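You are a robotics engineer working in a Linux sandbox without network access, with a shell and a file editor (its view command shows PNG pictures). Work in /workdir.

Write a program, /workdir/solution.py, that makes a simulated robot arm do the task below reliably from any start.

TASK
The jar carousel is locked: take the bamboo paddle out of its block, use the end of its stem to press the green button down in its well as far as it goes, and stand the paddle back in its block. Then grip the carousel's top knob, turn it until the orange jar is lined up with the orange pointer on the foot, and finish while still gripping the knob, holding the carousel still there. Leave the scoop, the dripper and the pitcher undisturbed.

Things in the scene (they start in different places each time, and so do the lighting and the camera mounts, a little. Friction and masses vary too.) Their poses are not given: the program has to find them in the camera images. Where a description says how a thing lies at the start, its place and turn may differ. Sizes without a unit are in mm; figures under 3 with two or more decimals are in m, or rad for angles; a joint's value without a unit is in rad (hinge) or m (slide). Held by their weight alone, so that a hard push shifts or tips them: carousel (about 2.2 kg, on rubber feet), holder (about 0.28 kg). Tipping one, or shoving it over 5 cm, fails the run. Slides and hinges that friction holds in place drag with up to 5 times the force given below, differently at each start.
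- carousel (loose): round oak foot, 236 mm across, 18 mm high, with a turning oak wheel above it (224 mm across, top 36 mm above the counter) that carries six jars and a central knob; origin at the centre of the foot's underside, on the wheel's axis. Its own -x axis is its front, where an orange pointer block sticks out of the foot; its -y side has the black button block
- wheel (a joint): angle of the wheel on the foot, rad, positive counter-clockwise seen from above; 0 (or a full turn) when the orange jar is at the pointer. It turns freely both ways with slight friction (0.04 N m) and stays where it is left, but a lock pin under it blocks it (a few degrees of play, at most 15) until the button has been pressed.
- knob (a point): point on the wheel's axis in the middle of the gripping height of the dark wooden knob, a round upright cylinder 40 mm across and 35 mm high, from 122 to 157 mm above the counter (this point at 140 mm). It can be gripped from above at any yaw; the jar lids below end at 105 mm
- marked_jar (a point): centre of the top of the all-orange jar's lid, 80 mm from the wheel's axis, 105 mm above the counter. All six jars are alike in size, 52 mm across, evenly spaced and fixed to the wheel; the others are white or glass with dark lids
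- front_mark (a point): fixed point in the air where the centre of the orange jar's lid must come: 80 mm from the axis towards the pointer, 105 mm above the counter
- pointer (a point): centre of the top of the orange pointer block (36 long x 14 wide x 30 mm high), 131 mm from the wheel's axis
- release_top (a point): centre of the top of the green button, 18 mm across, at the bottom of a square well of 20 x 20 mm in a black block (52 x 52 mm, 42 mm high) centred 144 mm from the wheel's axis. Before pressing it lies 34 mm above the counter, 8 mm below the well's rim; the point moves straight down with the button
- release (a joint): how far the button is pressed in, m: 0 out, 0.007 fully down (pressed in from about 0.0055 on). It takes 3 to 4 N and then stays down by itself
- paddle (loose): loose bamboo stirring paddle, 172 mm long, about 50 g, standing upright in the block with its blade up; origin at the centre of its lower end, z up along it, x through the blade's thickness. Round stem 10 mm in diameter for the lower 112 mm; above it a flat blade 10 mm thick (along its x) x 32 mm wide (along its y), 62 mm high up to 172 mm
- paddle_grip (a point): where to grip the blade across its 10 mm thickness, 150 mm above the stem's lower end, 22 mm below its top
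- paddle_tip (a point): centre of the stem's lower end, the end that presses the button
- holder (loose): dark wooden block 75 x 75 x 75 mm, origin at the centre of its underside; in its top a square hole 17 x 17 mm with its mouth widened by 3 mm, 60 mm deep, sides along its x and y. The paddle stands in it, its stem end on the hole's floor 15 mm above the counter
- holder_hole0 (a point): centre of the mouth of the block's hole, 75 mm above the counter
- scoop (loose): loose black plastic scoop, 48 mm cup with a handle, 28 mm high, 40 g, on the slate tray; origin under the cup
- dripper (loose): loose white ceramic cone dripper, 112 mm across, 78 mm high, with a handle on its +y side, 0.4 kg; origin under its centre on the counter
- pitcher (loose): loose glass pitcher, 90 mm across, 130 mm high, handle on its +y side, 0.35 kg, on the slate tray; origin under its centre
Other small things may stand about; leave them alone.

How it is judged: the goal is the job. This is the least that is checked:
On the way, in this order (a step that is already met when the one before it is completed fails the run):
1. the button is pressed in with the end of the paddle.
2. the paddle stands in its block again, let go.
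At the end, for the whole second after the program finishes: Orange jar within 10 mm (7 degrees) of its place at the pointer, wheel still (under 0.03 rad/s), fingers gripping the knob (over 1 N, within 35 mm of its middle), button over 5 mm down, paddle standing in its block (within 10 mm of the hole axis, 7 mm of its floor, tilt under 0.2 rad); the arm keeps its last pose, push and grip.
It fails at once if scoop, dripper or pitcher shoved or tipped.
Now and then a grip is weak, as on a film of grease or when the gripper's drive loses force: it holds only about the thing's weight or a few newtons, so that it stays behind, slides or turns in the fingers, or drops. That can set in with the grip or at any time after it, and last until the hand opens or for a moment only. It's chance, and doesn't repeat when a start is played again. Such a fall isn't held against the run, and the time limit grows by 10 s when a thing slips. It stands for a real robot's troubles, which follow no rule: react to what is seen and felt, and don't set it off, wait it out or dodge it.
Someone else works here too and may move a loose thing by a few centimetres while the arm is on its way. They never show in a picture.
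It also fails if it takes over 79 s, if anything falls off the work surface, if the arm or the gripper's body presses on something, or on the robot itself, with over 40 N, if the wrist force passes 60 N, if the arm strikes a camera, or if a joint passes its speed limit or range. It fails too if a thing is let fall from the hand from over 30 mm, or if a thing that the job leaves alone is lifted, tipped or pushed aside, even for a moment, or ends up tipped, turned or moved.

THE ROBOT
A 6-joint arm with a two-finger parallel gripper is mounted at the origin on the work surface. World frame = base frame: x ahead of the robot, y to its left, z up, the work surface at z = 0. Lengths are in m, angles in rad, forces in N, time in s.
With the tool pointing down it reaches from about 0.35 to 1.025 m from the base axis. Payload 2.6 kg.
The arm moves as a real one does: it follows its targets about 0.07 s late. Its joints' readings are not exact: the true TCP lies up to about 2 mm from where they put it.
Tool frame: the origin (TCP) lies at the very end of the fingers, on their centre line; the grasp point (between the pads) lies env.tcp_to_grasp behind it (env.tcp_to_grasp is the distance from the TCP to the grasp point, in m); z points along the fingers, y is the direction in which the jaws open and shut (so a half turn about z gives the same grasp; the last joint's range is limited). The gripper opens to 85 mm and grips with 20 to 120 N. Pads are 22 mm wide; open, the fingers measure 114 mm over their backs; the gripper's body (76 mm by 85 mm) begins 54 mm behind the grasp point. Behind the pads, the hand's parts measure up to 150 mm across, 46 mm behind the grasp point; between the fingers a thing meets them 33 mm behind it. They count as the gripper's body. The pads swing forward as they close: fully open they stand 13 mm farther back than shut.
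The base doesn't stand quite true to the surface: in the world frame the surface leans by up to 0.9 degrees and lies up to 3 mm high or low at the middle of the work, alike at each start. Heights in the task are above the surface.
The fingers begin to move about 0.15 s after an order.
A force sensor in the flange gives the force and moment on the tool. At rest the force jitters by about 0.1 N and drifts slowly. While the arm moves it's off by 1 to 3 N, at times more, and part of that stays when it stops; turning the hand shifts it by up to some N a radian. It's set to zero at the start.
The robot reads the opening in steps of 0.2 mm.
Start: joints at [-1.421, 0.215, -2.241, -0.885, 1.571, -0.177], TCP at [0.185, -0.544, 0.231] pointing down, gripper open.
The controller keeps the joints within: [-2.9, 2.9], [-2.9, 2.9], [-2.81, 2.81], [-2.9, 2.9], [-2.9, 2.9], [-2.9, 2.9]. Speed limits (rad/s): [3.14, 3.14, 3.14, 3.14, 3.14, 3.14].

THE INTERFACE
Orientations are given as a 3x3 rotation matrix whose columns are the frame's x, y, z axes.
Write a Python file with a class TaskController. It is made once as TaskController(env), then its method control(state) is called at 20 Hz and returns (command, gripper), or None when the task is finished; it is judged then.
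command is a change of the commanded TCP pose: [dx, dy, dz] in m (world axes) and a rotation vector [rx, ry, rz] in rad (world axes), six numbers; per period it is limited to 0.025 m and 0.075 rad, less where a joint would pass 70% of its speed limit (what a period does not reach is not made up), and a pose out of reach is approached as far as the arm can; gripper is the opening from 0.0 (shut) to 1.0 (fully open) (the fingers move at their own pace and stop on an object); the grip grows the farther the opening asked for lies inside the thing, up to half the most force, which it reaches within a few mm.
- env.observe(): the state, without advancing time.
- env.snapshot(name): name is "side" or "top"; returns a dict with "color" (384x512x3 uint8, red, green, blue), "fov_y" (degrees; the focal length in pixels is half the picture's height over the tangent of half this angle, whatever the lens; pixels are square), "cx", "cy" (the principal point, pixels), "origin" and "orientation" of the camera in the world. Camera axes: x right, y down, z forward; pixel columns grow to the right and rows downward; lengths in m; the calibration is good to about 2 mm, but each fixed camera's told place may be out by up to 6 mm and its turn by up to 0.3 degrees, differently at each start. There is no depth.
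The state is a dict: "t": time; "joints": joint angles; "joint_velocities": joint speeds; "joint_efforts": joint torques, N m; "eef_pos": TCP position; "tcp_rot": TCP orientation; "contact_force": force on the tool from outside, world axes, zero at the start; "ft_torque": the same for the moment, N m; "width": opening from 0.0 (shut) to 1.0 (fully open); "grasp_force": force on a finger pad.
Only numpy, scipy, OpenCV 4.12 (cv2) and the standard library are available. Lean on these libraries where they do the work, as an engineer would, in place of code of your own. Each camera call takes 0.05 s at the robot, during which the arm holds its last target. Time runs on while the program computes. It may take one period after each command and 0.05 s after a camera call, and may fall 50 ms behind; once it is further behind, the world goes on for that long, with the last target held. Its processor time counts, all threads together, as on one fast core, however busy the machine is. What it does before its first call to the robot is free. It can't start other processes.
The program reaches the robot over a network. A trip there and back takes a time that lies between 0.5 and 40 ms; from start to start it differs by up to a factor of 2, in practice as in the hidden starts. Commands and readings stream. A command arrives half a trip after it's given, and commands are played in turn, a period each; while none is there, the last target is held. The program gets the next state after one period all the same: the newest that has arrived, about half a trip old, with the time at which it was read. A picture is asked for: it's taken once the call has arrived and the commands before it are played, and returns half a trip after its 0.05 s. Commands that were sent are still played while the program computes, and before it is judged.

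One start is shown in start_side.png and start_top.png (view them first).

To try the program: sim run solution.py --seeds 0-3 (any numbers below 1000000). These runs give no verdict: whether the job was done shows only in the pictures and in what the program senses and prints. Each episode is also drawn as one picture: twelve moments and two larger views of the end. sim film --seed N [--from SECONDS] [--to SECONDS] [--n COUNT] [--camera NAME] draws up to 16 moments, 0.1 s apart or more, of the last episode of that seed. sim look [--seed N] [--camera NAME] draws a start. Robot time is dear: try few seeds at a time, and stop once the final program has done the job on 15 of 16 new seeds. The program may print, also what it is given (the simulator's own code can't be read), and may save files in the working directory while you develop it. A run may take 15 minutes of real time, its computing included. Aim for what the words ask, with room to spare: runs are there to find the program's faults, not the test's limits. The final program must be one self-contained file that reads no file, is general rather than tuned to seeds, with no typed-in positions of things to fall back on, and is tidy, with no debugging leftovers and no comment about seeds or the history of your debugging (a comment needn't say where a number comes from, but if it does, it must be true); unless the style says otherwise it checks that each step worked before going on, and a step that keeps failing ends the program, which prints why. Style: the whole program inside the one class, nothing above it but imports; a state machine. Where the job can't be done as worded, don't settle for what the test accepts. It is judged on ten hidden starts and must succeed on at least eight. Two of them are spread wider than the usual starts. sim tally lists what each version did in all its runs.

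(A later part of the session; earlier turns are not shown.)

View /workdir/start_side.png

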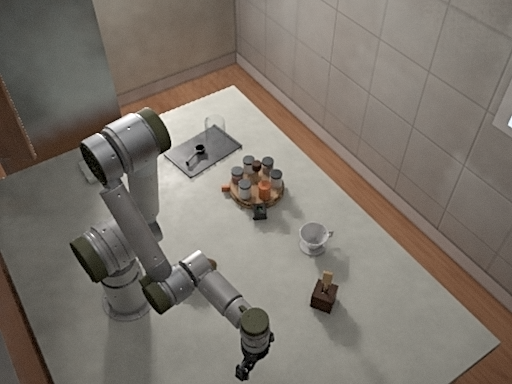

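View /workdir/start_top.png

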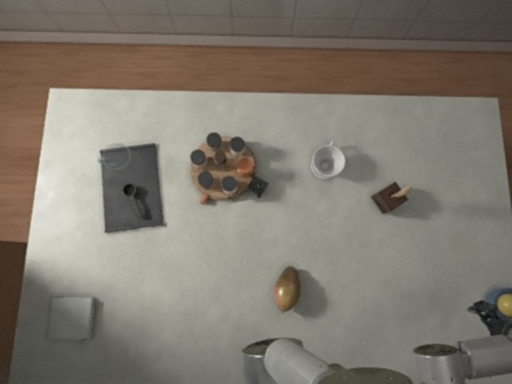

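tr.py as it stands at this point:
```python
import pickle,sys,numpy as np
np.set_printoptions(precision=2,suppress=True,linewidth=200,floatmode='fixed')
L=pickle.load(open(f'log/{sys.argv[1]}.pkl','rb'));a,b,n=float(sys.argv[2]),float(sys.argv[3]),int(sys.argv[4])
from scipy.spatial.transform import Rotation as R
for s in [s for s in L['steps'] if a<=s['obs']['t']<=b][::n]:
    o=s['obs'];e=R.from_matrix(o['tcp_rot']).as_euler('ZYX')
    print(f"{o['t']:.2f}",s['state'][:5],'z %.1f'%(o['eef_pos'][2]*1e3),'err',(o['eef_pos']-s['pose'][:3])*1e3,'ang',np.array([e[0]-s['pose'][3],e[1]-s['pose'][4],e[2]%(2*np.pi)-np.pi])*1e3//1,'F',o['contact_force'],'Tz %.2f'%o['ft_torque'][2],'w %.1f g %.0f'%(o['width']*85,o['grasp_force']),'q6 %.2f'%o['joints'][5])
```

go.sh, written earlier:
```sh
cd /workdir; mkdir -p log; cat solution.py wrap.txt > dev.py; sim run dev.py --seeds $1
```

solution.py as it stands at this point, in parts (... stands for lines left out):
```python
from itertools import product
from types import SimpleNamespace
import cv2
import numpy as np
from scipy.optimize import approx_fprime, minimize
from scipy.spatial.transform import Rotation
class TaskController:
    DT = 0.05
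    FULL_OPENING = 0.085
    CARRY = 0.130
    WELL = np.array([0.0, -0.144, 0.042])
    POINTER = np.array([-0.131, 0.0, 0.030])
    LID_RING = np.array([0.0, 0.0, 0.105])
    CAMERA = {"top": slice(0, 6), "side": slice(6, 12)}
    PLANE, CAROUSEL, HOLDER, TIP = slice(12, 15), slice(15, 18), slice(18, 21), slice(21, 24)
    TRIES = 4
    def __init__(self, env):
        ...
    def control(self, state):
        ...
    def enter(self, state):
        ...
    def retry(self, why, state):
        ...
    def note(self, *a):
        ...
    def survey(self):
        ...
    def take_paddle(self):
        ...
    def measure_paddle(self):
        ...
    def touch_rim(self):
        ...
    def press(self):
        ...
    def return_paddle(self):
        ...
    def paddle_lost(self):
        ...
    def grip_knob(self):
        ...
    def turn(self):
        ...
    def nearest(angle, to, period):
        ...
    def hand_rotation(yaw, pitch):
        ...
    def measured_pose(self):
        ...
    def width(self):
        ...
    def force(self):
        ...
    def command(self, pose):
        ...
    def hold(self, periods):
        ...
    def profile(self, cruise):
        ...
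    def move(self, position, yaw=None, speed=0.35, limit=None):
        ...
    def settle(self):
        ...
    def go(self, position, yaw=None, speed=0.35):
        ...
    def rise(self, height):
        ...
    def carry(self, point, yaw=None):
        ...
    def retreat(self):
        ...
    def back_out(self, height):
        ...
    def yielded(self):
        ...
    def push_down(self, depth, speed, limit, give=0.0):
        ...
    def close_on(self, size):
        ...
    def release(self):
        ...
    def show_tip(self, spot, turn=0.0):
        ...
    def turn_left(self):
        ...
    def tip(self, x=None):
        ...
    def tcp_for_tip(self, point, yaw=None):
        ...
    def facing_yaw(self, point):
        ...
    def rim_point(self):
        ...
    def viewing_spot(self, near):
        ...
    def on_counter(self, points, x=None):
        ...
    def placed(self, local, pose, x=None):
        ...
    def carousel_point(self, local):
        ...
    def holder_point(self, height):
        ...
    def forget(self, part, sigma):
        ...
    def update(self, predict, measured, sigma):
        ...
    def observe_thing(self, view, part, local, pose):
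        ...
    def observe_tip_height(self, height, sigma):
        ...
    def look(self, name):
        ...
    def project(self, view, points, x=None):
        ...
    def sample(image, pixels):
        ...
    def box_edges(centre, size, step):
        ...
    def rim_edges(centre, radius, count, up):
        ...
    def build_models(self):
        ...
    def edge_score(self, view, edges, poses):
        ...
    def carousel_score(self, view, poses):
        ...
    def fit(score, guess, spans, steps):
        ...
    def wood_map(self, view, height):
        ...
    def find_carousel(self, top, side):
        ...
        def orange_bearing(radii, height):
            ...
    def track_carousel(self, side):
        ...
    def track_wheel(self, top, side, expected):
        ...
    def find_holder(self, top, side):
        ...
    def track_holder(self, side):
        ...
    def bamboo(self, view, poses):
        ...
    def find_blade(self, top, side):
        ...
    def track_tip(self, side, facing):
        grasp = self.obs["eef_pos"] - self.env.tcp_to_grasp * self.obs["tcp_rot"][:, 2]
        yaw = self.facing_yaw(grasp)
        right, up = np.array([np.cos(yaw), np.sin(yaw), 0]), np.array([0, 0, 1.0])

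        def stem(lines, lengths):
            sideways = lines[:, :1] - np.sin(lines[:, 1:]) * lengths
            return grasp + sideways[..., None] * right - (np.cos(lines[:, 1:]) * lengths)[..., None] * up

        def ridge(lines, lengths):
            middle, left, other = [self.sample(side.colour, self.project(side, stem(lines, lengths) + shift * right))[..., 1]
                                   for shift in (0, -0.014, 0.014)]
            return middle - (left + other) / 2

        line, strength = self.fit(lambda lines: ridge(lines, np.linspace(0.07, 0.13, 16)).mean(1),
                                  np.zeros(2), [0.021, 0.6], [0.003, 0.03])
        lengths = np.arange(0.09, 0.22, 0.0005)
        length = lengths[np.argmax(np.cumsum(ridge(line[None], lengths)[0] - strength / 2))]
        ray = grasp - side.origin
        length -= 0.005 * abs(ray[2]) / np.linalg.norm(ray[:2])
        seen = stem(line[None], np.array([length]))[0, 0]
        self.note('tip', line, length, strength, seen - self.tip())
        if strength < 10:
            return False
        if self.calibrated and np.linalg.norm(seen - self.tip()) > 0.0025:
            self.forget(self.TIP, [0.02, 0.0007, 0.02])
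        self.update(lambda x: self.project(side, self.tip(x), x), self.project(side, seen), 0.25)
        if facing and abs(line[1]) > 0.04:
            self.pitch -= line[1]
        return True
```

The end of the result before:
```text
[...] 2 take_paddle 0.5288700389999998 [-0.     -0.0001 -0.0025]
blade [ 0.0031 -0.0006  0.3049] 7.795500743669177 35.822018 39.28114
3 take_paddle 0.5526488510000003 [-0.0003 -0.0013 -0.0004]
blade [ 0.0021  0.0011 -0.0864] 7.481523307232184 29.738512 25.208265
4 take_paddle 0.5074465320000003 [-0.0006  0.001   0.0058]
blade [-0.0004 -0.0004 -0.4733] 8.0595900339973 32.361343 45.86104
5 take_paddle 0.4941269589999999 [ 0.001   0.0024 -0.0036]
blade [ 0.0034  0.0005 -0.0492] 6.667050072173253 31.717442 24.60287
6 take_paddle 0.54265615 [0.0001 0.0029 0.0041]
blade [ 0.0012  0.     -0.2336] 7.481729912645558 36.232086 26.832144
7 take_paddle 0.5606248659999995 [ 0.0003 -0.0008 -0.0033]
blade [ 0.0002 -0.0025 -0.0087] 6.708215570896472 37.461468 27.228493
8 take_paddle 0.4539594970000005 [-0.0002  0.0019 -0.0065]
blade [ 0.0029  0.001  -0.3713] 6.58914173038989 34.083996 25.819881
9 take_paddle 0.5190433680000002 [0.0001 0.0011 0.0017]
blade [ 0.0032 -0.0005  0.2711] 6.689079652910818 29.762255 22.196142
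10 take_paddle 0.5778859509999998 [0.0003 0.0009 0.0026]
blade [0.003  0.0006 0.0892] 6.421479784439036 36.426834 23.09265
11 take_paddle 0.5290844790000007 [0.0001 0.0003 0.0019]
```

```bash
cd /workdir; bash go.sh 1-6
```

```text
seed 1: ran (41.0 s, 0.25 s of it while the program computed)
  peaks (forces smoothed over 0.04 s; joint_speed as a share of its limit): {'wrist_N': 25.53, 'joint_speed': 0.52}
  printed:
    0.4 carousel [0.5596 0.0749 0.4753 1.8428] [ 0.0032 -0.0175  0.0105  0.0075] 2.4279 2.8597
    0.4 holder 1.7946 3.1763 4.9237
    0.4 blade [ 0.0015 -0.0011 -0.1493] 7.3661 30.7991 30.6899
    0.4 -> take_paddle
    3.3 track holder [ 0.0002  0.0001 -0.0298] 2.754 2.7404
    5.2 track holder [ 0.0006  0.0005 -0.0303] 2.668 2.7404
    6.5 gripped 0.0093 58.3188
    7.6 -> measure_paddle
    9.4 tip [-0.0063  0.0142] 0.1476 16.1621 [-0.0065  0.0053  0.0035]
    11.6 tip [0.0047 0.0136] 0.1466 17.7064 [ 0.0042 -0.0031  0.0044]
    11.6 -> touch_rim
    12.8 track carousel [-0.0002 -0.0001  0.0031  0.0061] 0.0002 2.2527 2.8597
    15.5 rim True [ 0.0005 -0.0015  0.0016]
    15.5 -> press
    16.4 track carousel [-0.001  -0.0012  0.0093  0.0106] 0.0006 2.1983 2.8597
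    20.5 press True [ 0.0044 -0.0019 -0.0149]
    23.0 tip [0.0039 0.0163] 0.1486 16.9929 [-0.0003  0.0008  0.0019]
    23.0 depth 0.0148
    23.0 -> return_paddle
    24.2 tip [0.0052 0.0236] 0.15 18.8127 [-0.0003  0.0006  0.0004]
    25.7 track holder [-0.0005 -0.0003 -0.035 ] 2.8993 2.7404
    30.3 insert True [ 0.0002 -0.0007 -0.0006]
    31.5 -> grip_knob
    33.5 track carousel [-0.0005 -0.0004  0.0095 -0.0053] 0.0007 2.598 2.8597
    37.0 knob 0.0386 60.6443 [-0.0004  0.0007  0.0018]
    37.0 -> turn
    39.6 wheel [ 0.0005 -0.0059 -0.0039] 4.1615 [49.2678 -3.0949 -0.4487 -1.4783 -3.0634  0.1702]
    39.6 left 0.0039 -0.0039 60.9409
    39.6 -> done
    log 340754 plane [-0.0006  0.0045 -0.0068] cams [ 0.0022  0.0045 -0.0007  0.003  -0.0077 -0.0001  0.001  -0.0002  0.0012  0.0001  0.0001  0.001 ]
seed 2: ran (50.94 s, 0.67 s of it while the program computed)
  peaks (forces smoothed over 0.04 s; joint_speed as a share of its limit): {'wrist_N': 26.33, 'joint_speed': 0.42}; upsets: ['carousel was moved 19 mm at 34.7 s']
  printed:
    0.4 carousel [ 0.6165  0.0582 -0.154   1.7356] [ 0.0058  0.0071  0.0005 -0.0152] 2.6044 2.7174
    0.4 holder 1.378 1.8921 5.3602
    0.4 blade [ 0.0018  0.0013 -0.13  ] 6.5494 36.0462 36.5688
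    0.4 -> take_paddle
    3.5 track holder [-0.0002  0.0001  0.0083] 3.3754 3.0997
    5.4 track holder [-0.0002  0.0002  0.0096] 3.3043 3.0997
    6.7 gripped 0.0093 58.3061
    7.8 -> measure_paddle
    9.4 tip [0.0034 0.0104] 0.1446 17.3155 [ 0.0014 -0.0012  0.006 ]
    11.7 tip [0.007 0.005] 0.1406 15.9688 [ 0.0075 -0.0068  0.0095]
    11.7 -> touch_rim
    13.1 track carousel [ 0.0002 -0.0004 -0.0012 -0.0154] 0.0004 2.2272 2.7174
    15.6 rim True [ 0.0011 -0.0014  0.0049]
    15.6 -> press
    16.5 track carousel [-0.0022 -0.0073  0.0023  0.0097] 0.0076 1.5734 2.7174
    20.6 press True [ 0.0057 -0.0028 -0.0148]
    23.4 tip [ 0.0057 -0.0033] 0.149 16.1784 [ 0.0009 -0.0005  0.0013]
    23.4 depth 0.0147
    23.4 -> return_paddle
    24.9 tip [0.0067 0.0015] 0.1502 23.7156 [ 0.001  -0.0004  0.0001]
    26.3 track holder [ 0.0038 -0.0016 -0.0051] 3.4012 3.0997
    30.9 insert True [ 0.0002 -0.0007 -0.0017]
    32.2 -> grip_knob
    34.4 track carousel [ 0.0003  0.      0.001  -0.0084] 0.0005 2.4135 2.7174
    35.5 s: the hand met something above the knob; going to survey
    35.5 -> survey
    39.3 carousel [ 0.623   0.0468 -0.1527  1.7891] [-0.     -0.0023 -0.007   0.0054] 2.5748 2.7397
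    39.3 holder 1.3124 3.2793 5.3374
    39.3 blade [ 0.0006 -0.0024  0.8769] 6.8357 31.4826 32.8529
    39.3 -> grip_knob
    42.8 track carousel [-0.0008 -0.0012  0.0011  0.0067] 0.0014 2.5696 2.7397
    46.3 knob 0.0384 60.0506 [-0.0004 -0.      0.001 ]
    46.3 -> turn
    49.5 wheel [-0.0011 -0.0089 -0.0097] 4.9564 [54.5991 -1.7632 -1.8426 -2.2173 -0.4377 -1.8348]
    49.5 left 0.0097 -0.0097 60.5352
    49.5 -> done
    log 352099 plane [ 0.0017  0.0014 -0.0053] cams [-0.0021  0.0019  0.0009 -0.0033 -0.0029 -0.0008 -0.0038 -0.0012  0.0008 -0.0035 -0.0025 -0.0015]
seed 3: ran (49.85 s, 0.38 s of it while the program computed)
  peaks (forces smoothed over 0.04 s; joint_speed as a share of its limit): {'wrist_N': 26.08, 'joint_speed': 0.47}; upsets: ['carousel was moved 25 mm at 12.1 s']
  printed:
    0.4 carousel [0.5695 0.1265 0.1178 1.0966] [-0.0001 -0.0042 -0.0015 -0.0171] 2.6499 2.6469
    0.4 holder 1.277 3.4523 5.1779
    0.4 blade [ 0.0008 -0.0002 -0.0429] 7.2857 30.8629 28.8822
    0.4 -> take_paddle
    3.2 track holder [ 0.      0.0002 -0.0069] 2.9367 2.8509
    5.1 track holder [-0.      0.0002 -0.0137] 2.6235 2.8509
    6.4 gripped 0.0093 58.3034
    7.5 -> measure_paddle
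    9.5 tip [0.003  0.0183] 0.1443 20.8862 [ 0.0003 -0.0002  0.007 ]
    11.7 tip [-0.0022  0.0042] 0.1528 18.1607 [ 0.0012 -0.0011 -0.0022]
    11.7 -> touch_rim
    13.0 track carousel [-0.0132  0.0217  0.006  -0.012 ] 0.025 2.0915 2.6469
    13.0 s: the carousel has moved; going to survey
    13.0 -> survey
    16.6 carousel [0.5557 0.1474 0.117  1.094 ] [-0.0003  0.0003  0.0043 -0.0076] 2.6202 2.6141
    16.6 holder 1.3587 1.9442 5.5258
    16.6 -> measure_paddle
    19.9 tip [-0.0036  0.0009] 0.1514 18.4846 [ 0.0009 -0.0001 -0.0004]
    19.9 -> touch_rim
    21.2 track carousel [-0.0004  0.0003  0.0024 -0.0094] 0.0004 2.0523 2.6141
    24.0 rim True [ 0.001  -0.0014  0.0021]
    24.0 -> press
    24.9 track carousel [ 0.0004  0.0007 -0.0001 -0.0213] 0.0009 1.817 2.6141
    29.0 press True [ 0.0043 -0.0017 -0.015 ]
    31.6 tip [-0.0038  0.0019] 0.1529 18.5688 [ 0.0003  0.0004 -0.0003]
    31.6 depth 0.015
    31.6 -> return_paddle
    33.0 tip [-0.0027  0.0066] 0.1525 22.7189 [0.0009 0.0001 0.    ]
    34.4 track holder [ 0.0003 -0.0001 -0.0185] 3.0555 3.0837
    39.1 insert True [ 0.0004 -0.0013 -0.002 ]
    40.4 -> grip_knob
    42.9 track carousel [-0.0001  0.0003 -0.002  -0.0096] 0.0004 2.5184 2.6141
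    46.4 knob 0.0386 60.4182 [ 0.0003 -0.0014  0.0024]
    46.4 -> turn
    48.4 wheel [ 0.0015 -0.0082 -0.0126] 4.5635 [62.2265 -2.4552 -2.4859 -2.7571  3.3211 -1.5827]
    48.4 left 0.0126 -0.0126 61.0304
    48.4 -> done
    log 366164 plane [ 0.0004  0.0012 -0.0007] cams [-0.0009  0.0003  0.0007 -0.0012 -0.001  -0.0012  0.0004 -0.001   0.0005 -0.0013  0.0001  0.0007]
seed 4: ran (42.25 s, 0.47 s of it while the program computed)
  peaks (forces smoothed over 0.04 s; joint_speed as a share of its limit): {'wrist_N': 23.59, 'joint_speed': 0.56}
  printed:
    0.4 carousel [ 0.563   0.125  -0.2516  1.6523] [-0.0049 -0.0031  0.0063 -0.0095] 2.3223 2.3748
    0.4 holder 1.2709 2.387 5.2992
    0.4 blade [ 0.002   0.0009 -0.0835] 7.5158 29.5346 25.2558
    0.4 -> take_paddle
    3.2 track holder [ 0.0002 -0.0002  0.0055] 2.7254 2.5552
    5.2 track holder [ 0.0002 -0.0003  0.0097] 2.6358 2.5552
    6.4 gripped 0.0093 58.3037
    7.5 -> measure_paddle
    9.4 tip [-0.0033  0.0104] 0.1494 15.0 [-0.0039  0.0029  0.0013]
    11.7 tip [0.0019 0.0086] 0.1464 14.162 [ 0.0014 -0.0009  0.0043]
    11.7 -> touch_rim
    13.1 track carousel [-0.0004  0.0008  0.0056 -0.0143] 0.0007 1.9523 2.3748
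    15.9 rim True [ 0.0011 -0.0013  0.0007]
    15.9 -> press
    16.8 track carousel [ 0.0005  0.001  -0.0109  0.001 ] 0.0018 1.2775 2.3748
    20.7 press True [ 0.0038 -0.002  -0.0151]
    23.5 tip [0.0026 0.015 ] 0.1489 14.2191 [-0.0009  0.0005  0.001 ]
    23.5 depth 0.0151
    23.5 -> return_paddle
    25.2 tip [0.0024 0.0032] 0.1512 14.3143 [ 0.0005 -0.0007 -0.0013]
    26.1 track holder [ 0.0003 -0.0005  0.0094] 2.936 2.5552
    30.6 insert True [ 0.0003 -0.0016 -0.    ]
    31.9 -> grip_knob
    34.1 track carousel [-0.      0.0006  0.0029 -0.0049] 0.0007 2.2049 2.3748
    37.6 knob 0.0386 61.1372 [-0.0007 -0.0006  0.0021]
    37.6 -> turn
    40.8 wheel [-0.0093 -0.0127 -0.0046] 4.1207 [53.3412 -3.9513 -2.7191 -2.4439 -2.4302 -4.2482]
    40.8 left 0.0046 -0.0046 61.9209
    40.8 -> done
    log 343314 plane [-0.0004  0.001   0.004 ] cams [ 0.0005  0.0025 -0.0011  0.0008 -0.0036  0.0014 -0.      0.0026  0.0016  0.0022  0.0002 -0.0008]
seed 5: ran (41.78 s, 0.17 s of it while the program computed)
  peaks (forces smoothed over 0.04 s; joint_speed as a share of its limit): {'wrist_N': 24.47, 'joint_speed': 0.5}
  printed:
    0.4 carousel [ 0.6347  0.0654 -0.5254  0.3675] [0.0032 0.0079 0.0078 0.0019] 2.4946 2.8414
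    0.4 holder 1.3365 2.2629 6.8598
    0.4 blade [ 0.0017 -0.0008 -0.0297] 6.6044 30.8251 24.45
    0.4 -> take_paddle
    2.8 track holder [-0.0005 -0.0001  0.0013] 4.9671 4.3386
    4.7 track holder [-0.0003 -0.0002  0.0036] 4.9947 4.3386
    6.0 gripped 0.0093 58.3084
    7.1 -> measure_paddle
    9.0 tip [-0.0047 -0.0011] 0.1445 15.2763 [-0.0034  0.0031  0.0064]
    11.2 tip [ 0.0002 -0.0001] 0.1435 13.6876 [ 0.0034 -0.0029  0.0069]
    11.2 -> touch_rim
    12.7 track carousel [-0.001   0.0004 -0.0009  0.0012] 0.0012 2.5826 2.8414
    15.4 rim True [ 0.0008 -0.0013  0.0012]
    15.4 -> press
    16.3 track carousel [ 0.0009 -0.002  -0.0086 -0.0196] 0.0014 2.2768 2.8414
    20.3 press True [ 0.0041 -0.0023 -0.0151]
    23.1 tip [-0.0004 -0.0088] 0.1505 15.2582 [ 0.0001 -0.0002 -0.0016]
    23.1 depth 0.0151
    23.1 -> return_paddle
    25.0 tip [0.0018 0.0044] 0.1494 20.6828 [ 0.0007 -0.0003 -0.0005]
    25.9 track holder [-0.0005 -0.0002  0.0013] 4.9043 4.3386
    30.4 insert True [ 0.0004 -0.0017  0.0003]
    31.7 -> grip_knob
    34.0 track carousel [-0.0005  0.0005  0.0019  0.0055] 0.0004 2.8057 2.8414
    37.5 knob 0.0384 59.6825 [ 0.0009 -0.0002  0.0024]
    37.5 -> turn
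    39.4 wheel [ 0.0003 -0.005  -0.0478] 5.2248 [50.0176 -0.1105 -1.7602 -0.7106 -0.593  -1.2366]
    39.4 left 0.0478 -0.0478 60.4942
    39.4 s: the jar is not yet at the pointer; going to turn
    39.4 -> turn
    40.3 wheel [-0.0003 -0.0043 -0.0046] 5.151 [50.657   0.4615 -0.6012 -1.1298 -1.6381 -1.371 ]
    40.3 left 0.0046 -0.0046 60.4861
    40.3 -> done
    log 352406 plane [0.0003 0.0028 0.0015] cams [ 0.0006  0.0017  0.0004  0.0004 -0.0023  0.0011 -0.0027  0.0018  0.0008  0.0002 -0.0025 -0.0016]
seed 6: ran (53.35 s, 0.22 s of it while the program computed)
  peaks (forces smoothed over 0.04 s; joint_speed as a share of its limit): {'wrist_N': 30.32, 'joint_speed': 0.58}
  printed:
    0.4 carousel [ 0.5028  0.1549 -0.2527  2.33  ] [ 0.0101  0.0036  0.0114 -0.0081] 2.4287 2.9219
    0.4 holder 1.4041 6.5322
    0.4 blade [-0.0002 -0.0006 -0.4614] 8.0557 32.8252 45.8949
    0.4 -> take_paddle
    3.1 track holder [-0.0004 -0.     -0.0205] 3.5269 3.57
    5.0 track holder [-0.0005 -0.0001 -0.0235] 3.2631 3.57
    6.3 gripped 0.0093 58.3014
    7.4 -> measure_paddle
    9.0 tip [-0.0011  0.0067] 0.147 17.9754 [-0.0016  0.0012  0.0044]
    11.2 tip [0.0067 0.0282] 0.1405 21.2099 [ 0.0047 -0.0032  0.0106]
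    11.2 -> touch_rim
    12.7 track carousel [-0.0004  0.      0.0122 -0.0029] 0.0014 2.2718 2.9219
    15.1 rim True [ 0.001  -0.0013  0.0055]
    15.1 -> press
    16.0 track carousel [-0.0008  0.0006  0.0163  0.002 ] 0.0015 2.0098 2.9219
    18.7 press True [ 0.0054 -0.0021 -0.0002]
    21.3 tip [0.007  0.0234] 0.1464 17.4599 [-0.0003 -0.0003  0.0057]
    21.3 depth -0.0049
    21.3 s: the button did not go all the way down; going to touch_rim
    21.3 -> touch_rim
    22.7 track carousel [-0.0006 -0.0007  0.0133 -0.0072] 0.0017 2.1942 2.9219
    25.1 rim True [ 0.0011 -0.0013  0.0056]
    25.1 -> press
    26.0 track carousel [-0.0006  0.0006  0.0173  0.0014] 0.0018 1.8995 2.9219
    28.6 press True [ 0.006  -0.0023  0.0003]
    31.3 tip [0.0065 0.0148] 0.1529 17.4806 [-0.0002 -0.0011 -0.0011]
    31.3 depth -0.0003
    31.3 s: the button did not go all the way down; going to touch_rim
    31.3 -> touch_rim
    32.7 track carousel [-0.0004 -0.001   0.0095 -0.0062] 0.0017 2.2152 2.9219
    35.5 rim True [ 0.0007 -0.0012  0.0004]
    35.5 -> press
    36.4 track carousel [-0.0008  0.0014  0.0207  0.0116] 0.0022 1.8711 2.9219
    38.9 press True [ 0.0049 -0.002  -0.    ]
    41.5 tip [0.007  0.0214] 0.1524 16.5894 [-0.0007 -0.0007 -0.0003]
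    41.5 depth 0.0
    41.5 s: the button did not go all the way down; going to touch_rim
    41.5 -> touch_rim
    42.9 track carousel [-0.0001  0.0004  0.009  -0.0001] 0.0011 2.1976 2.9219
    45.7 rim True [ 0.0005 -0.0012  0.0002]
    45.7 -> press
    46.6 track carousel [-0.0013 -0.0001  0.0243  0.0026] 0.0023 1.9198 2.9219
    49.3 press True [ 0.0079 -0.0027 -0.0001]
    52.0 tip [0.0069 0.0234] 0.1524 17.067 [-0.0009 -0.0004 -0.0002]
    52.0 depth 0.0001
    Giving up: the button did not go all the way down
    52.0 -> failed
    log 379305 plane [ 0.0023  0.0029 -0.0063] cams [ 0.      0.0028  0.0001  0.0004 -0.0048 -0.0021 -0.0035 -0.0011  0.0007 -0.0027 -0.0037 -0.001 ]
seed 1 drawn, picture: /workdir/pics/film_19_1.png
seed 2 drawn, picture: /workdir/pics/film_19_2.png
seed 3 drawn, picture: /workdir/pics/film_19_3.png
seed 4 drawn, picture: /workdir/pics/film_19_4.png
seed 5 drawn, picture: /workdir/pics/film_19_5.png
seed 6 drawn, picture: /workdir/pics/film_19_6.png
6 run
```

```bash
cd /workdir; cat > tipv.py <<'E'
import pickle,sys,numpy as np,cv2
from solution import TaskController as T
np.set_printoptions(precision=4,suppress=True,linewidth=200)
def mk(s):
    class E:
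        tcp_to_grasp=.0187
        observe=staticmethod(lambda:s['obs']); snapshot=staticmethod(lambda n:s['shot'])
    c=T(E);c.x=s['x'].copy();c.cov=s['cov'].copy();c.wheel=s['wheel'];v=c.look(s['name']);c.backdrop=v;return c,v
def crop(c,v,s,P,h,marks,ch=None):
    u=c.project(v,P).round().astype(int)
    im=s['shot']['color'][...,::-1] if ch is None else cv2.cvtColor(np.clip(v.colour[...,ch]*4+40,0,255).astype(np.uint8),cv2.COLOR_GRAY2BGR)
    im=cv2.resize(im[u[1]-h:u[1]+h,u[0]-h:u[0]+h],(256,256),interpolation=cv2.INTER_CUBIC)
    for p in c.project(v,np.array(marks)): cv2.circle(im,tuple(((p-u+h+.5)*128/h-.5).round().astype(int)),1,(0,255,255),-1)
    return im
if __name__=='__main__':
  rows=[]
  for key in ['379305','352099','343314']:
    L=pickle.load(open(f'log/{key}.pkl','rb'))['shots']
    ms=[i for i,s in enumerate(L) if s['state']=='measure_paddle'][:2]
    p=[i for i,s in enumerate(L) if s['state']=='press']
    r=[];r2=[]
    for i in ms+[p[1]]:
        s=dict(L[i]);s['x']=L[i+1]['x'];c,v=mk(s)
        r+=[crop(c,v,s,c.tip()+[0,0,.05],18,[c.tip()]),crop(c,v,s,c.tip()+[0,0,.05],18,[c.tip()],1)]
    for i in [1,ms[1],p[0]-1,p[0],p[1],len(L)-1]:
        s=dict(L[i]);s['x']=L[p[0]]['x'];c,v=mk(s)
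        m=[c.carousel_point(c.WELL+[a*k,b*k,0]) for a in(-1,1) for b in(-1,1) for k in(.01,.026)]+[c.tip()]
        r2.append(crop(c,v,s,c.carousel_point(c.WELL),16,m))
    rows+=[np.hstack(r),np.hstack(r2)]
  cv2.imwrite('pics/z.png',np.vstack(rows))
E
python tipv.py; python tr.py 379305 14.8 19 2
```

View /workdir/pics/z.png

```text
14.84 touch z 181.3 err [ 0.23 -1.13  2.87] ang [-1.00  0.00 -1.00] F [-3.86  0.30 -0.24] Tz -0.05 w 9.3 g 58 q6 0.40
14.94 touch z 180.0 err [ 0.25 -1.14  2.90] ang [-1.00 -1.00 -1.00] F [-3.65  0.66 -0.18] Tz -0.06 w 9.3 g 58 q6 0.40
15.04 touch z 178.6 err [ 0.27 -1.14  2.92] ang [-1.00 -1.00  0.00] F [-3.93  0.09 -0.14] Tz -0.03 w 9.3 g 58 q6 0.40
15.14 press z 177.7 err [ 0.76 -1.25  0.78] ang [-1.00 -2.00  0.00] F [-3.55  0.37  3.46] Tz -0.05 w 9.3 g 59 q6 0.40
15.24 press z 177.7 err [ 1.36 -1.39 -3.30] ang [-1.00 -4.00  1.00] F [-4.42  0.36  6.80] Tz -0.05 w 9.3 g 59 q6 0.40
15.34 press z 177.8 err [-0.86 -1.08 -5.17] ang [-1.00  2.00 -2.00] F [-3.11 -0.63  2.15] Tz -0.05 w 9.3 g 59 q6 0.40
15.44 press z 180.1 err [-2.73 -0.47 -2.88] ang [ 0.00  6.00 -3.00] F [-4.44  0.91 -1.18] Tz -0.06 w 9.3 g 58 q6 0.40
15.54 press z 182.2 err [-1.13 -0.89 -0.75] ang [-1.00  2.00 -2.00] F [-4.04 -0.00 -0.16] Tz -0.05 w 9.3 g 58 q6 0.40
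15.64 press z 182.6 err [-0.85 -0.92 -0.39] ang [-1.00  2.00 -1.00] F [-4.44  0.36 -0.30] Tz -0.07 w 9.3 g 58 q6 0.40
15.74 press z 183.2 err [-0.40 -0.99  0.20] ang [-1.00  1.00 -1.00] F [-3.63  0.78 -0.26] Tz -0.06 w 9.3 g 58 q6 0.40
15.84 press z 183.6 err [-0.11 -1.06  0.62] ang [-1.00  0.00 -1.00] F [-3.41  0.61 -0.96] Tz -0.06 w 9.3 g 58 q6 0.40
15.94 press z 183.8 err [ 0.03 -1.09  0.84] ang [-1.00  0.00 -1.00] F [-3.80  0.56 -0.81] Tz -0.04 w 9.3 g 58 q6 0.40
16.04 press z 183.9 err [ 0.58 -1.26  0.99] ang [-1.00  0.00 -1.00] F [-3.59  0.20 -0.69] Tz -0.04 w 9.3 g 58 q6 0.40
16.21 press z 184.1 err [ 2.89 -2.04  1.21] ang [-1.00 -1.00  0.00] F [-3.56  0.36 -0.83] Tz -0.06 w 9.3 g 58 q6 0.40
16.31 press z 185.2 err [ 7.29 -3.48  2.52] ang [-1.00 -3.00  1.00] F [-3.66  0.11 -0.76] Tz -0.04 w 9.3 g 58 q6 0.40
16.41 press z 184.6 err [ 8.71 -4.41  2.06] ang [-1.00  0.00 -1.00] F [-2.90  0.53 -0.85] Tz -0.04 w 9.3 g 58 q6 0.40
16.51 press z 183.6 err [ 6.34 -4.41  1.20] ang [-1.00  1.00 -1.00] F [-3.62  0.58 -0.51] Tz -0.04 w 9.3 g 58 q6 0.40
16.61 press z 183.5 err [ 3.65 -3.59  1.24] ang [ 0.00  1.00 -1.00] F [-3.51 -0.76 -1.21] Tz -0.04 w 9.3 g 58 q6 0.40
16.71 press z 183.5 err [ 1.24 -2.42  1.26] ang [-1.00  0.00 -1.00] F [-3.07 -0.45 -0.13] Tz -0.02 w 9.3 g 58 q6 0.40
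16.81 press z 183.5 err [ 0.25 -1.69  1.23] ang [ 0.00  0.00 -1.00] F [-3.75 -0.17 -0.78] Tz -0.02 w 9.3 g 58 q6 0.40
16.91 press z 183.6 err [ 0.37 -1.48  1.34] ang [ 0.00 -1.00  0.00] F [-3.22  0.08 -0.60] Tz -0.04 w 9.3 g 58 q6 0.40
17.01 press z 183.6 err [ 0.41 -1.30  1.36] ang [ 0.00 -1.00  0.00] F [-3.47 -0.49 -0.42] Tz -0.06 w 9.3 g 58 q6 0.40
17.11 press z 183.7 err [ 0.46 -1.19  1.42] ang [ 0.00 -1.00  0.00] F [-3.38  0.15 -0.46] Tz -0.02 w 9.3 g 58 q6 0.40
17.21 press z 183.7 err [ 0.46 -1.14  1.43] ang [ 0.00 -1.00  0.00] F [-3.83  0.20 -0.26] Tz -0.05 w 9.3 g 58 q6 0.40
17.31 press z 183.7 err [ 0.48 -1.12  1.44] ang [ 0.00 -1.00  0.00] F [-3.54  0.15 -0.24] Tz -0.05 w 9.3 g 58 q6 0.40
17.41 press z 183.7 err [ 0.49 -1.11  1.46] ang [ 0.00 -1.00  0.00] F [-3.26  0.28 -0.77] Tz -0.05 w 9.3 g 58 q6 0.40
17.51 press z 183.5 err [ 0.12 -1.03  1.19] ang [ 0.00 -1.00  0.00] F [-3.39  0.20 -0.83] Tz -0.06 w 9.3 g 58 q6 0.40
17.61 press z 183.5 err [ 0.13 -1.02  2.22] ang [ 0.00 -1.00  0.00] F [-3.62  0.01 -0.71] Tz -0.04 w 9.3 g 58 q6 0.40
17.71 press z 184.1 err [ 0.65 -1.16  3.86] ang [ 0.00 -4.00  1.00] F [-3.35  0.28 -0.89] Tz -0.05 w 9.3 g 58 q6 0.40
17.81 press z 183.9 err [ 0.96 -1.21  4.65] ang [ 0.00 -5.00  2.00] F [-3.77 -0.01 -0.35] Tz -0.05 w 9.3 g 58 q6 0.40
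17.91 press z 182.1 err [ 0.59 -1.12  3.83] ang [ 0.00 -3.00  1.00] F [-3.98  0.27 -0.05] Tz -0.05 w 9.3 g 58 q6 0.40
18.01 press z 180.5 err [ 0.44 -1.10  3.20] ang [ 0.00 -2.00  0.00] F [-3.96  0.19 -0.39] Tz -0.05 w 9.3 g 58 q6 0.40
18.11 press z 179.1 err [ 0.35 -1.08  2.79] ang [ 0.00 -1.00  0.00] F [-3.82 -0.10 -0.63] Tz -0.04 w 9.3 g 58 q6 0.40
18.21 press z 177.9 err [ 0.36 -1.09  2.65] ang [ 0.00 -1.00  0.00] F [-4.10  0.54  2.36] Tz -0.06 w 9.3 g 59 q6 0.40
18.31 press z 177.7 err [ 1.14 -1.22  3.41] ang [ 0.00 -3.00  1.00] F [-4.93  0.59  7.19] Tz -0.06 w 9.3 g 59 q6 0.40
18.41 press z 177.5 err [ 1.92 -1.37  4.17] ang [ 0.00 -6.00  2.00] F [-5.05  0.76 10.38] Tz -0.05 w 9.3 g 60 q6 0.40
18.51 press z 177.2 err [ 2.52 -1.46  4.89] ang [ 0.00 -8.00  3.00] F [-6.23  1.13 14.44] Tz -0.06 w 9.3 g 61 q6 0.40
18.61 press z 177.1 err [ 3.50 -1.70  5.85] ang [  0.00 -11.00   4.00] F [-7.10  1.14 19.56] Tz -0.07 w 9.3 g 61 q6 0.40
18.71 press z 177.1 err [ 4.43 -1.84  3.95] ang [  0.00 -14.00   5.00] F [ 0.32 -0.44 15.76] Tz -0.04 w 9.3 g 61 q6 0.40
18.81 press z 177.4 err [ 4.17 -1.65 -0.25] ang [  0.00 -15.00   5.00] F [-1.87 -0.54 17.67] Tz -0.04 w 9.3 g 61 q6 0.40
18.91 press z 177.5 err [ 1.17 -0.97 -7.18] ang [ 0.00 -8.00  2.00] F [-1.03 -0.37 11.77] Tz -0.05 w 9.3 g 60 q6 0.40
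```

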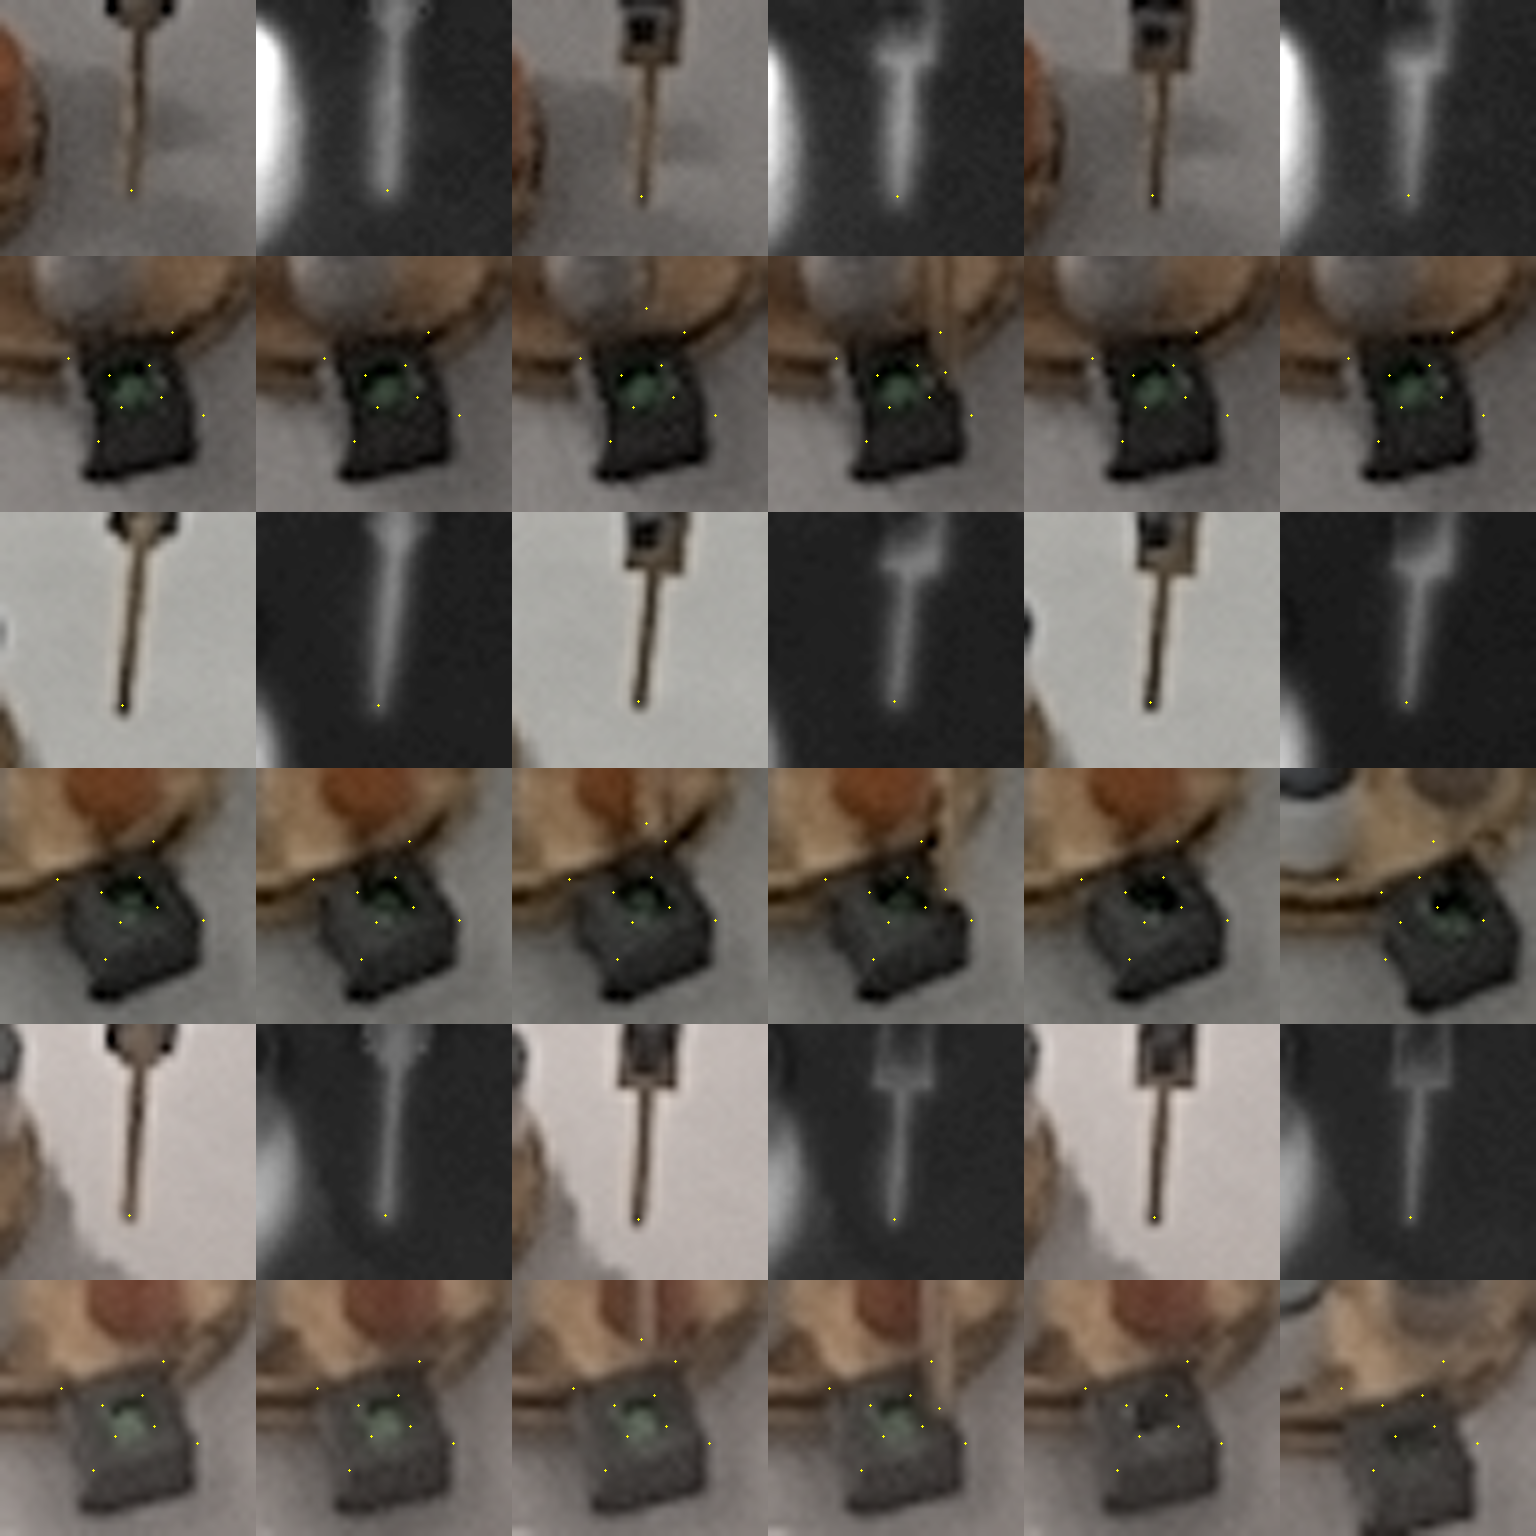

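```bash
cd /workdir; cat > ed.py <<'E'
s=open('solution.py').read()
a=s.index('        def ridge(lines, lengths):');b=s.index("        self.note('tip'")
s=s[:a]+'''        def contrast(lines, lengths):
            middle, left, other = [self.sample(side.colour, self.project(side, stem(lines, lengths) + shift * right))
                                   for shift in (0, -0.014, 0.014)]
            return middle - (left + other) / 2

        shaft = np.linspace(0.07, 0.13, 16)
        line, strength = self.fit(lambda lines: contrast(lines, shaft)[..., 1].mean(1), np.zeros(2), [0.021, 0.6], [0.003, 0.03])
        lengths = np.arange(0.09, 0.22, 0.0005)
        profile = contrast(line[None], lengths)[0]
        length = lengths[np.argmax(np.cumsum(profile[:, 1] - strength / 2))]
        old=length
        # Colour is blurred, so the end is refined with the brightness the stem has just above it.
        shade = profile[np.abs(lengths - length + 0.014) < 0.008].mean(0)
        near = np.abs(lengths - length) < 0.02
        length = lengths[near][np.argmax(np.cumsum(profile[near] @ shade - shade @ shade / 2))]
        self.dbg=(old,length,shade,profile,lengths)
        ray = grasp - side.origin
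        length -= 0.005 * abs(ray[2]) / np.linalg.norm(ray[:2])
        seen = stem(line[None], np.array([length]))[0, 0]
'''+s[b:]
open('solution.py','w').write(s)
E
python ed.py; cat > tipe.py <<'E'
from tipv import *
import glob
rows=[]
for f in sorted(glob.glob('log/*.pkl')):
    L=pickle.load(open(f,'rb'))['shots'];r=[];o=[];sh=[]
    im=np.full((160,1500,3),255,np.uint8);k=0
    for i,s in enumerate(L):
        if s['name']=='side' and s['obs']['width']<.2 and s['obs']['eef_pos'][2]>.252 and s['state']!='survey':
            s=dict(s);s['x']=L[2]['x'];c,v=mk(s);c.track_tip(v,False);o.append(c.dbg[0]);r.append(c.dbg[1]);sh.append(c.dbg[2][0])
            if k<5:
              for ch,col in((0,(0,0,0)),(1,(0,0,255))):
                cv2.polylines(im,[np.c_[k*300+np.arange(260),60-c.dbg[3][:,ch]].astype(np.int32)],False,col)
              x=k*300+int((c.dbg[1]-.09)/.0005);cv2.line(im,(x,0),(x,160),(255,0,0))
            k+=1
    rows.append(im);print(f,np.array(o)*1e3,np.array(r)*1e3,np.array(sh).round())
cv2.imwrite('pics/z.png',np.vstack(rows))
E
python tipe.py
```

View /workdir/pics/z.png

```text
log/340754.pkl [153.  151.5 149.5 150.5] [155.  151.5 151.  151. ] [-146. -116. -125. -134.]
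log/343314.pkl [155.  152.  152.  154.5] [155.  152.5 153.  153. ] [ -82. -105. -109.  -98.]
log/352099.pkl [150. 145. 144. 144.] [152.  145.5 146.  145. ] [-136. -119. -126.  -85.]
log/352406.pkl [150.  148.5 150.5 151. ] [151.  149.5 150.  152.5] [-112. -125. -113. -106.]
log/358899.pkl [149.  152.5 219.5 151.  144.5] [149.5 152.5 219.5 152.  141.5] [-108. -115.    6.  -91.  -42.]
log/366164.pkl [149.5 157.  156.  155.5 156. ] [151.  156.  157.  156.5 156.5] [-109. -110.  -98. -101. -111.]
log/379305.pkl [152.5 146.  142.  147.  146.5 147.5] [152.5 149.  146.5 147.5 146.5 148. ] [-41. -66. -67. -72. -62. -62.]
```

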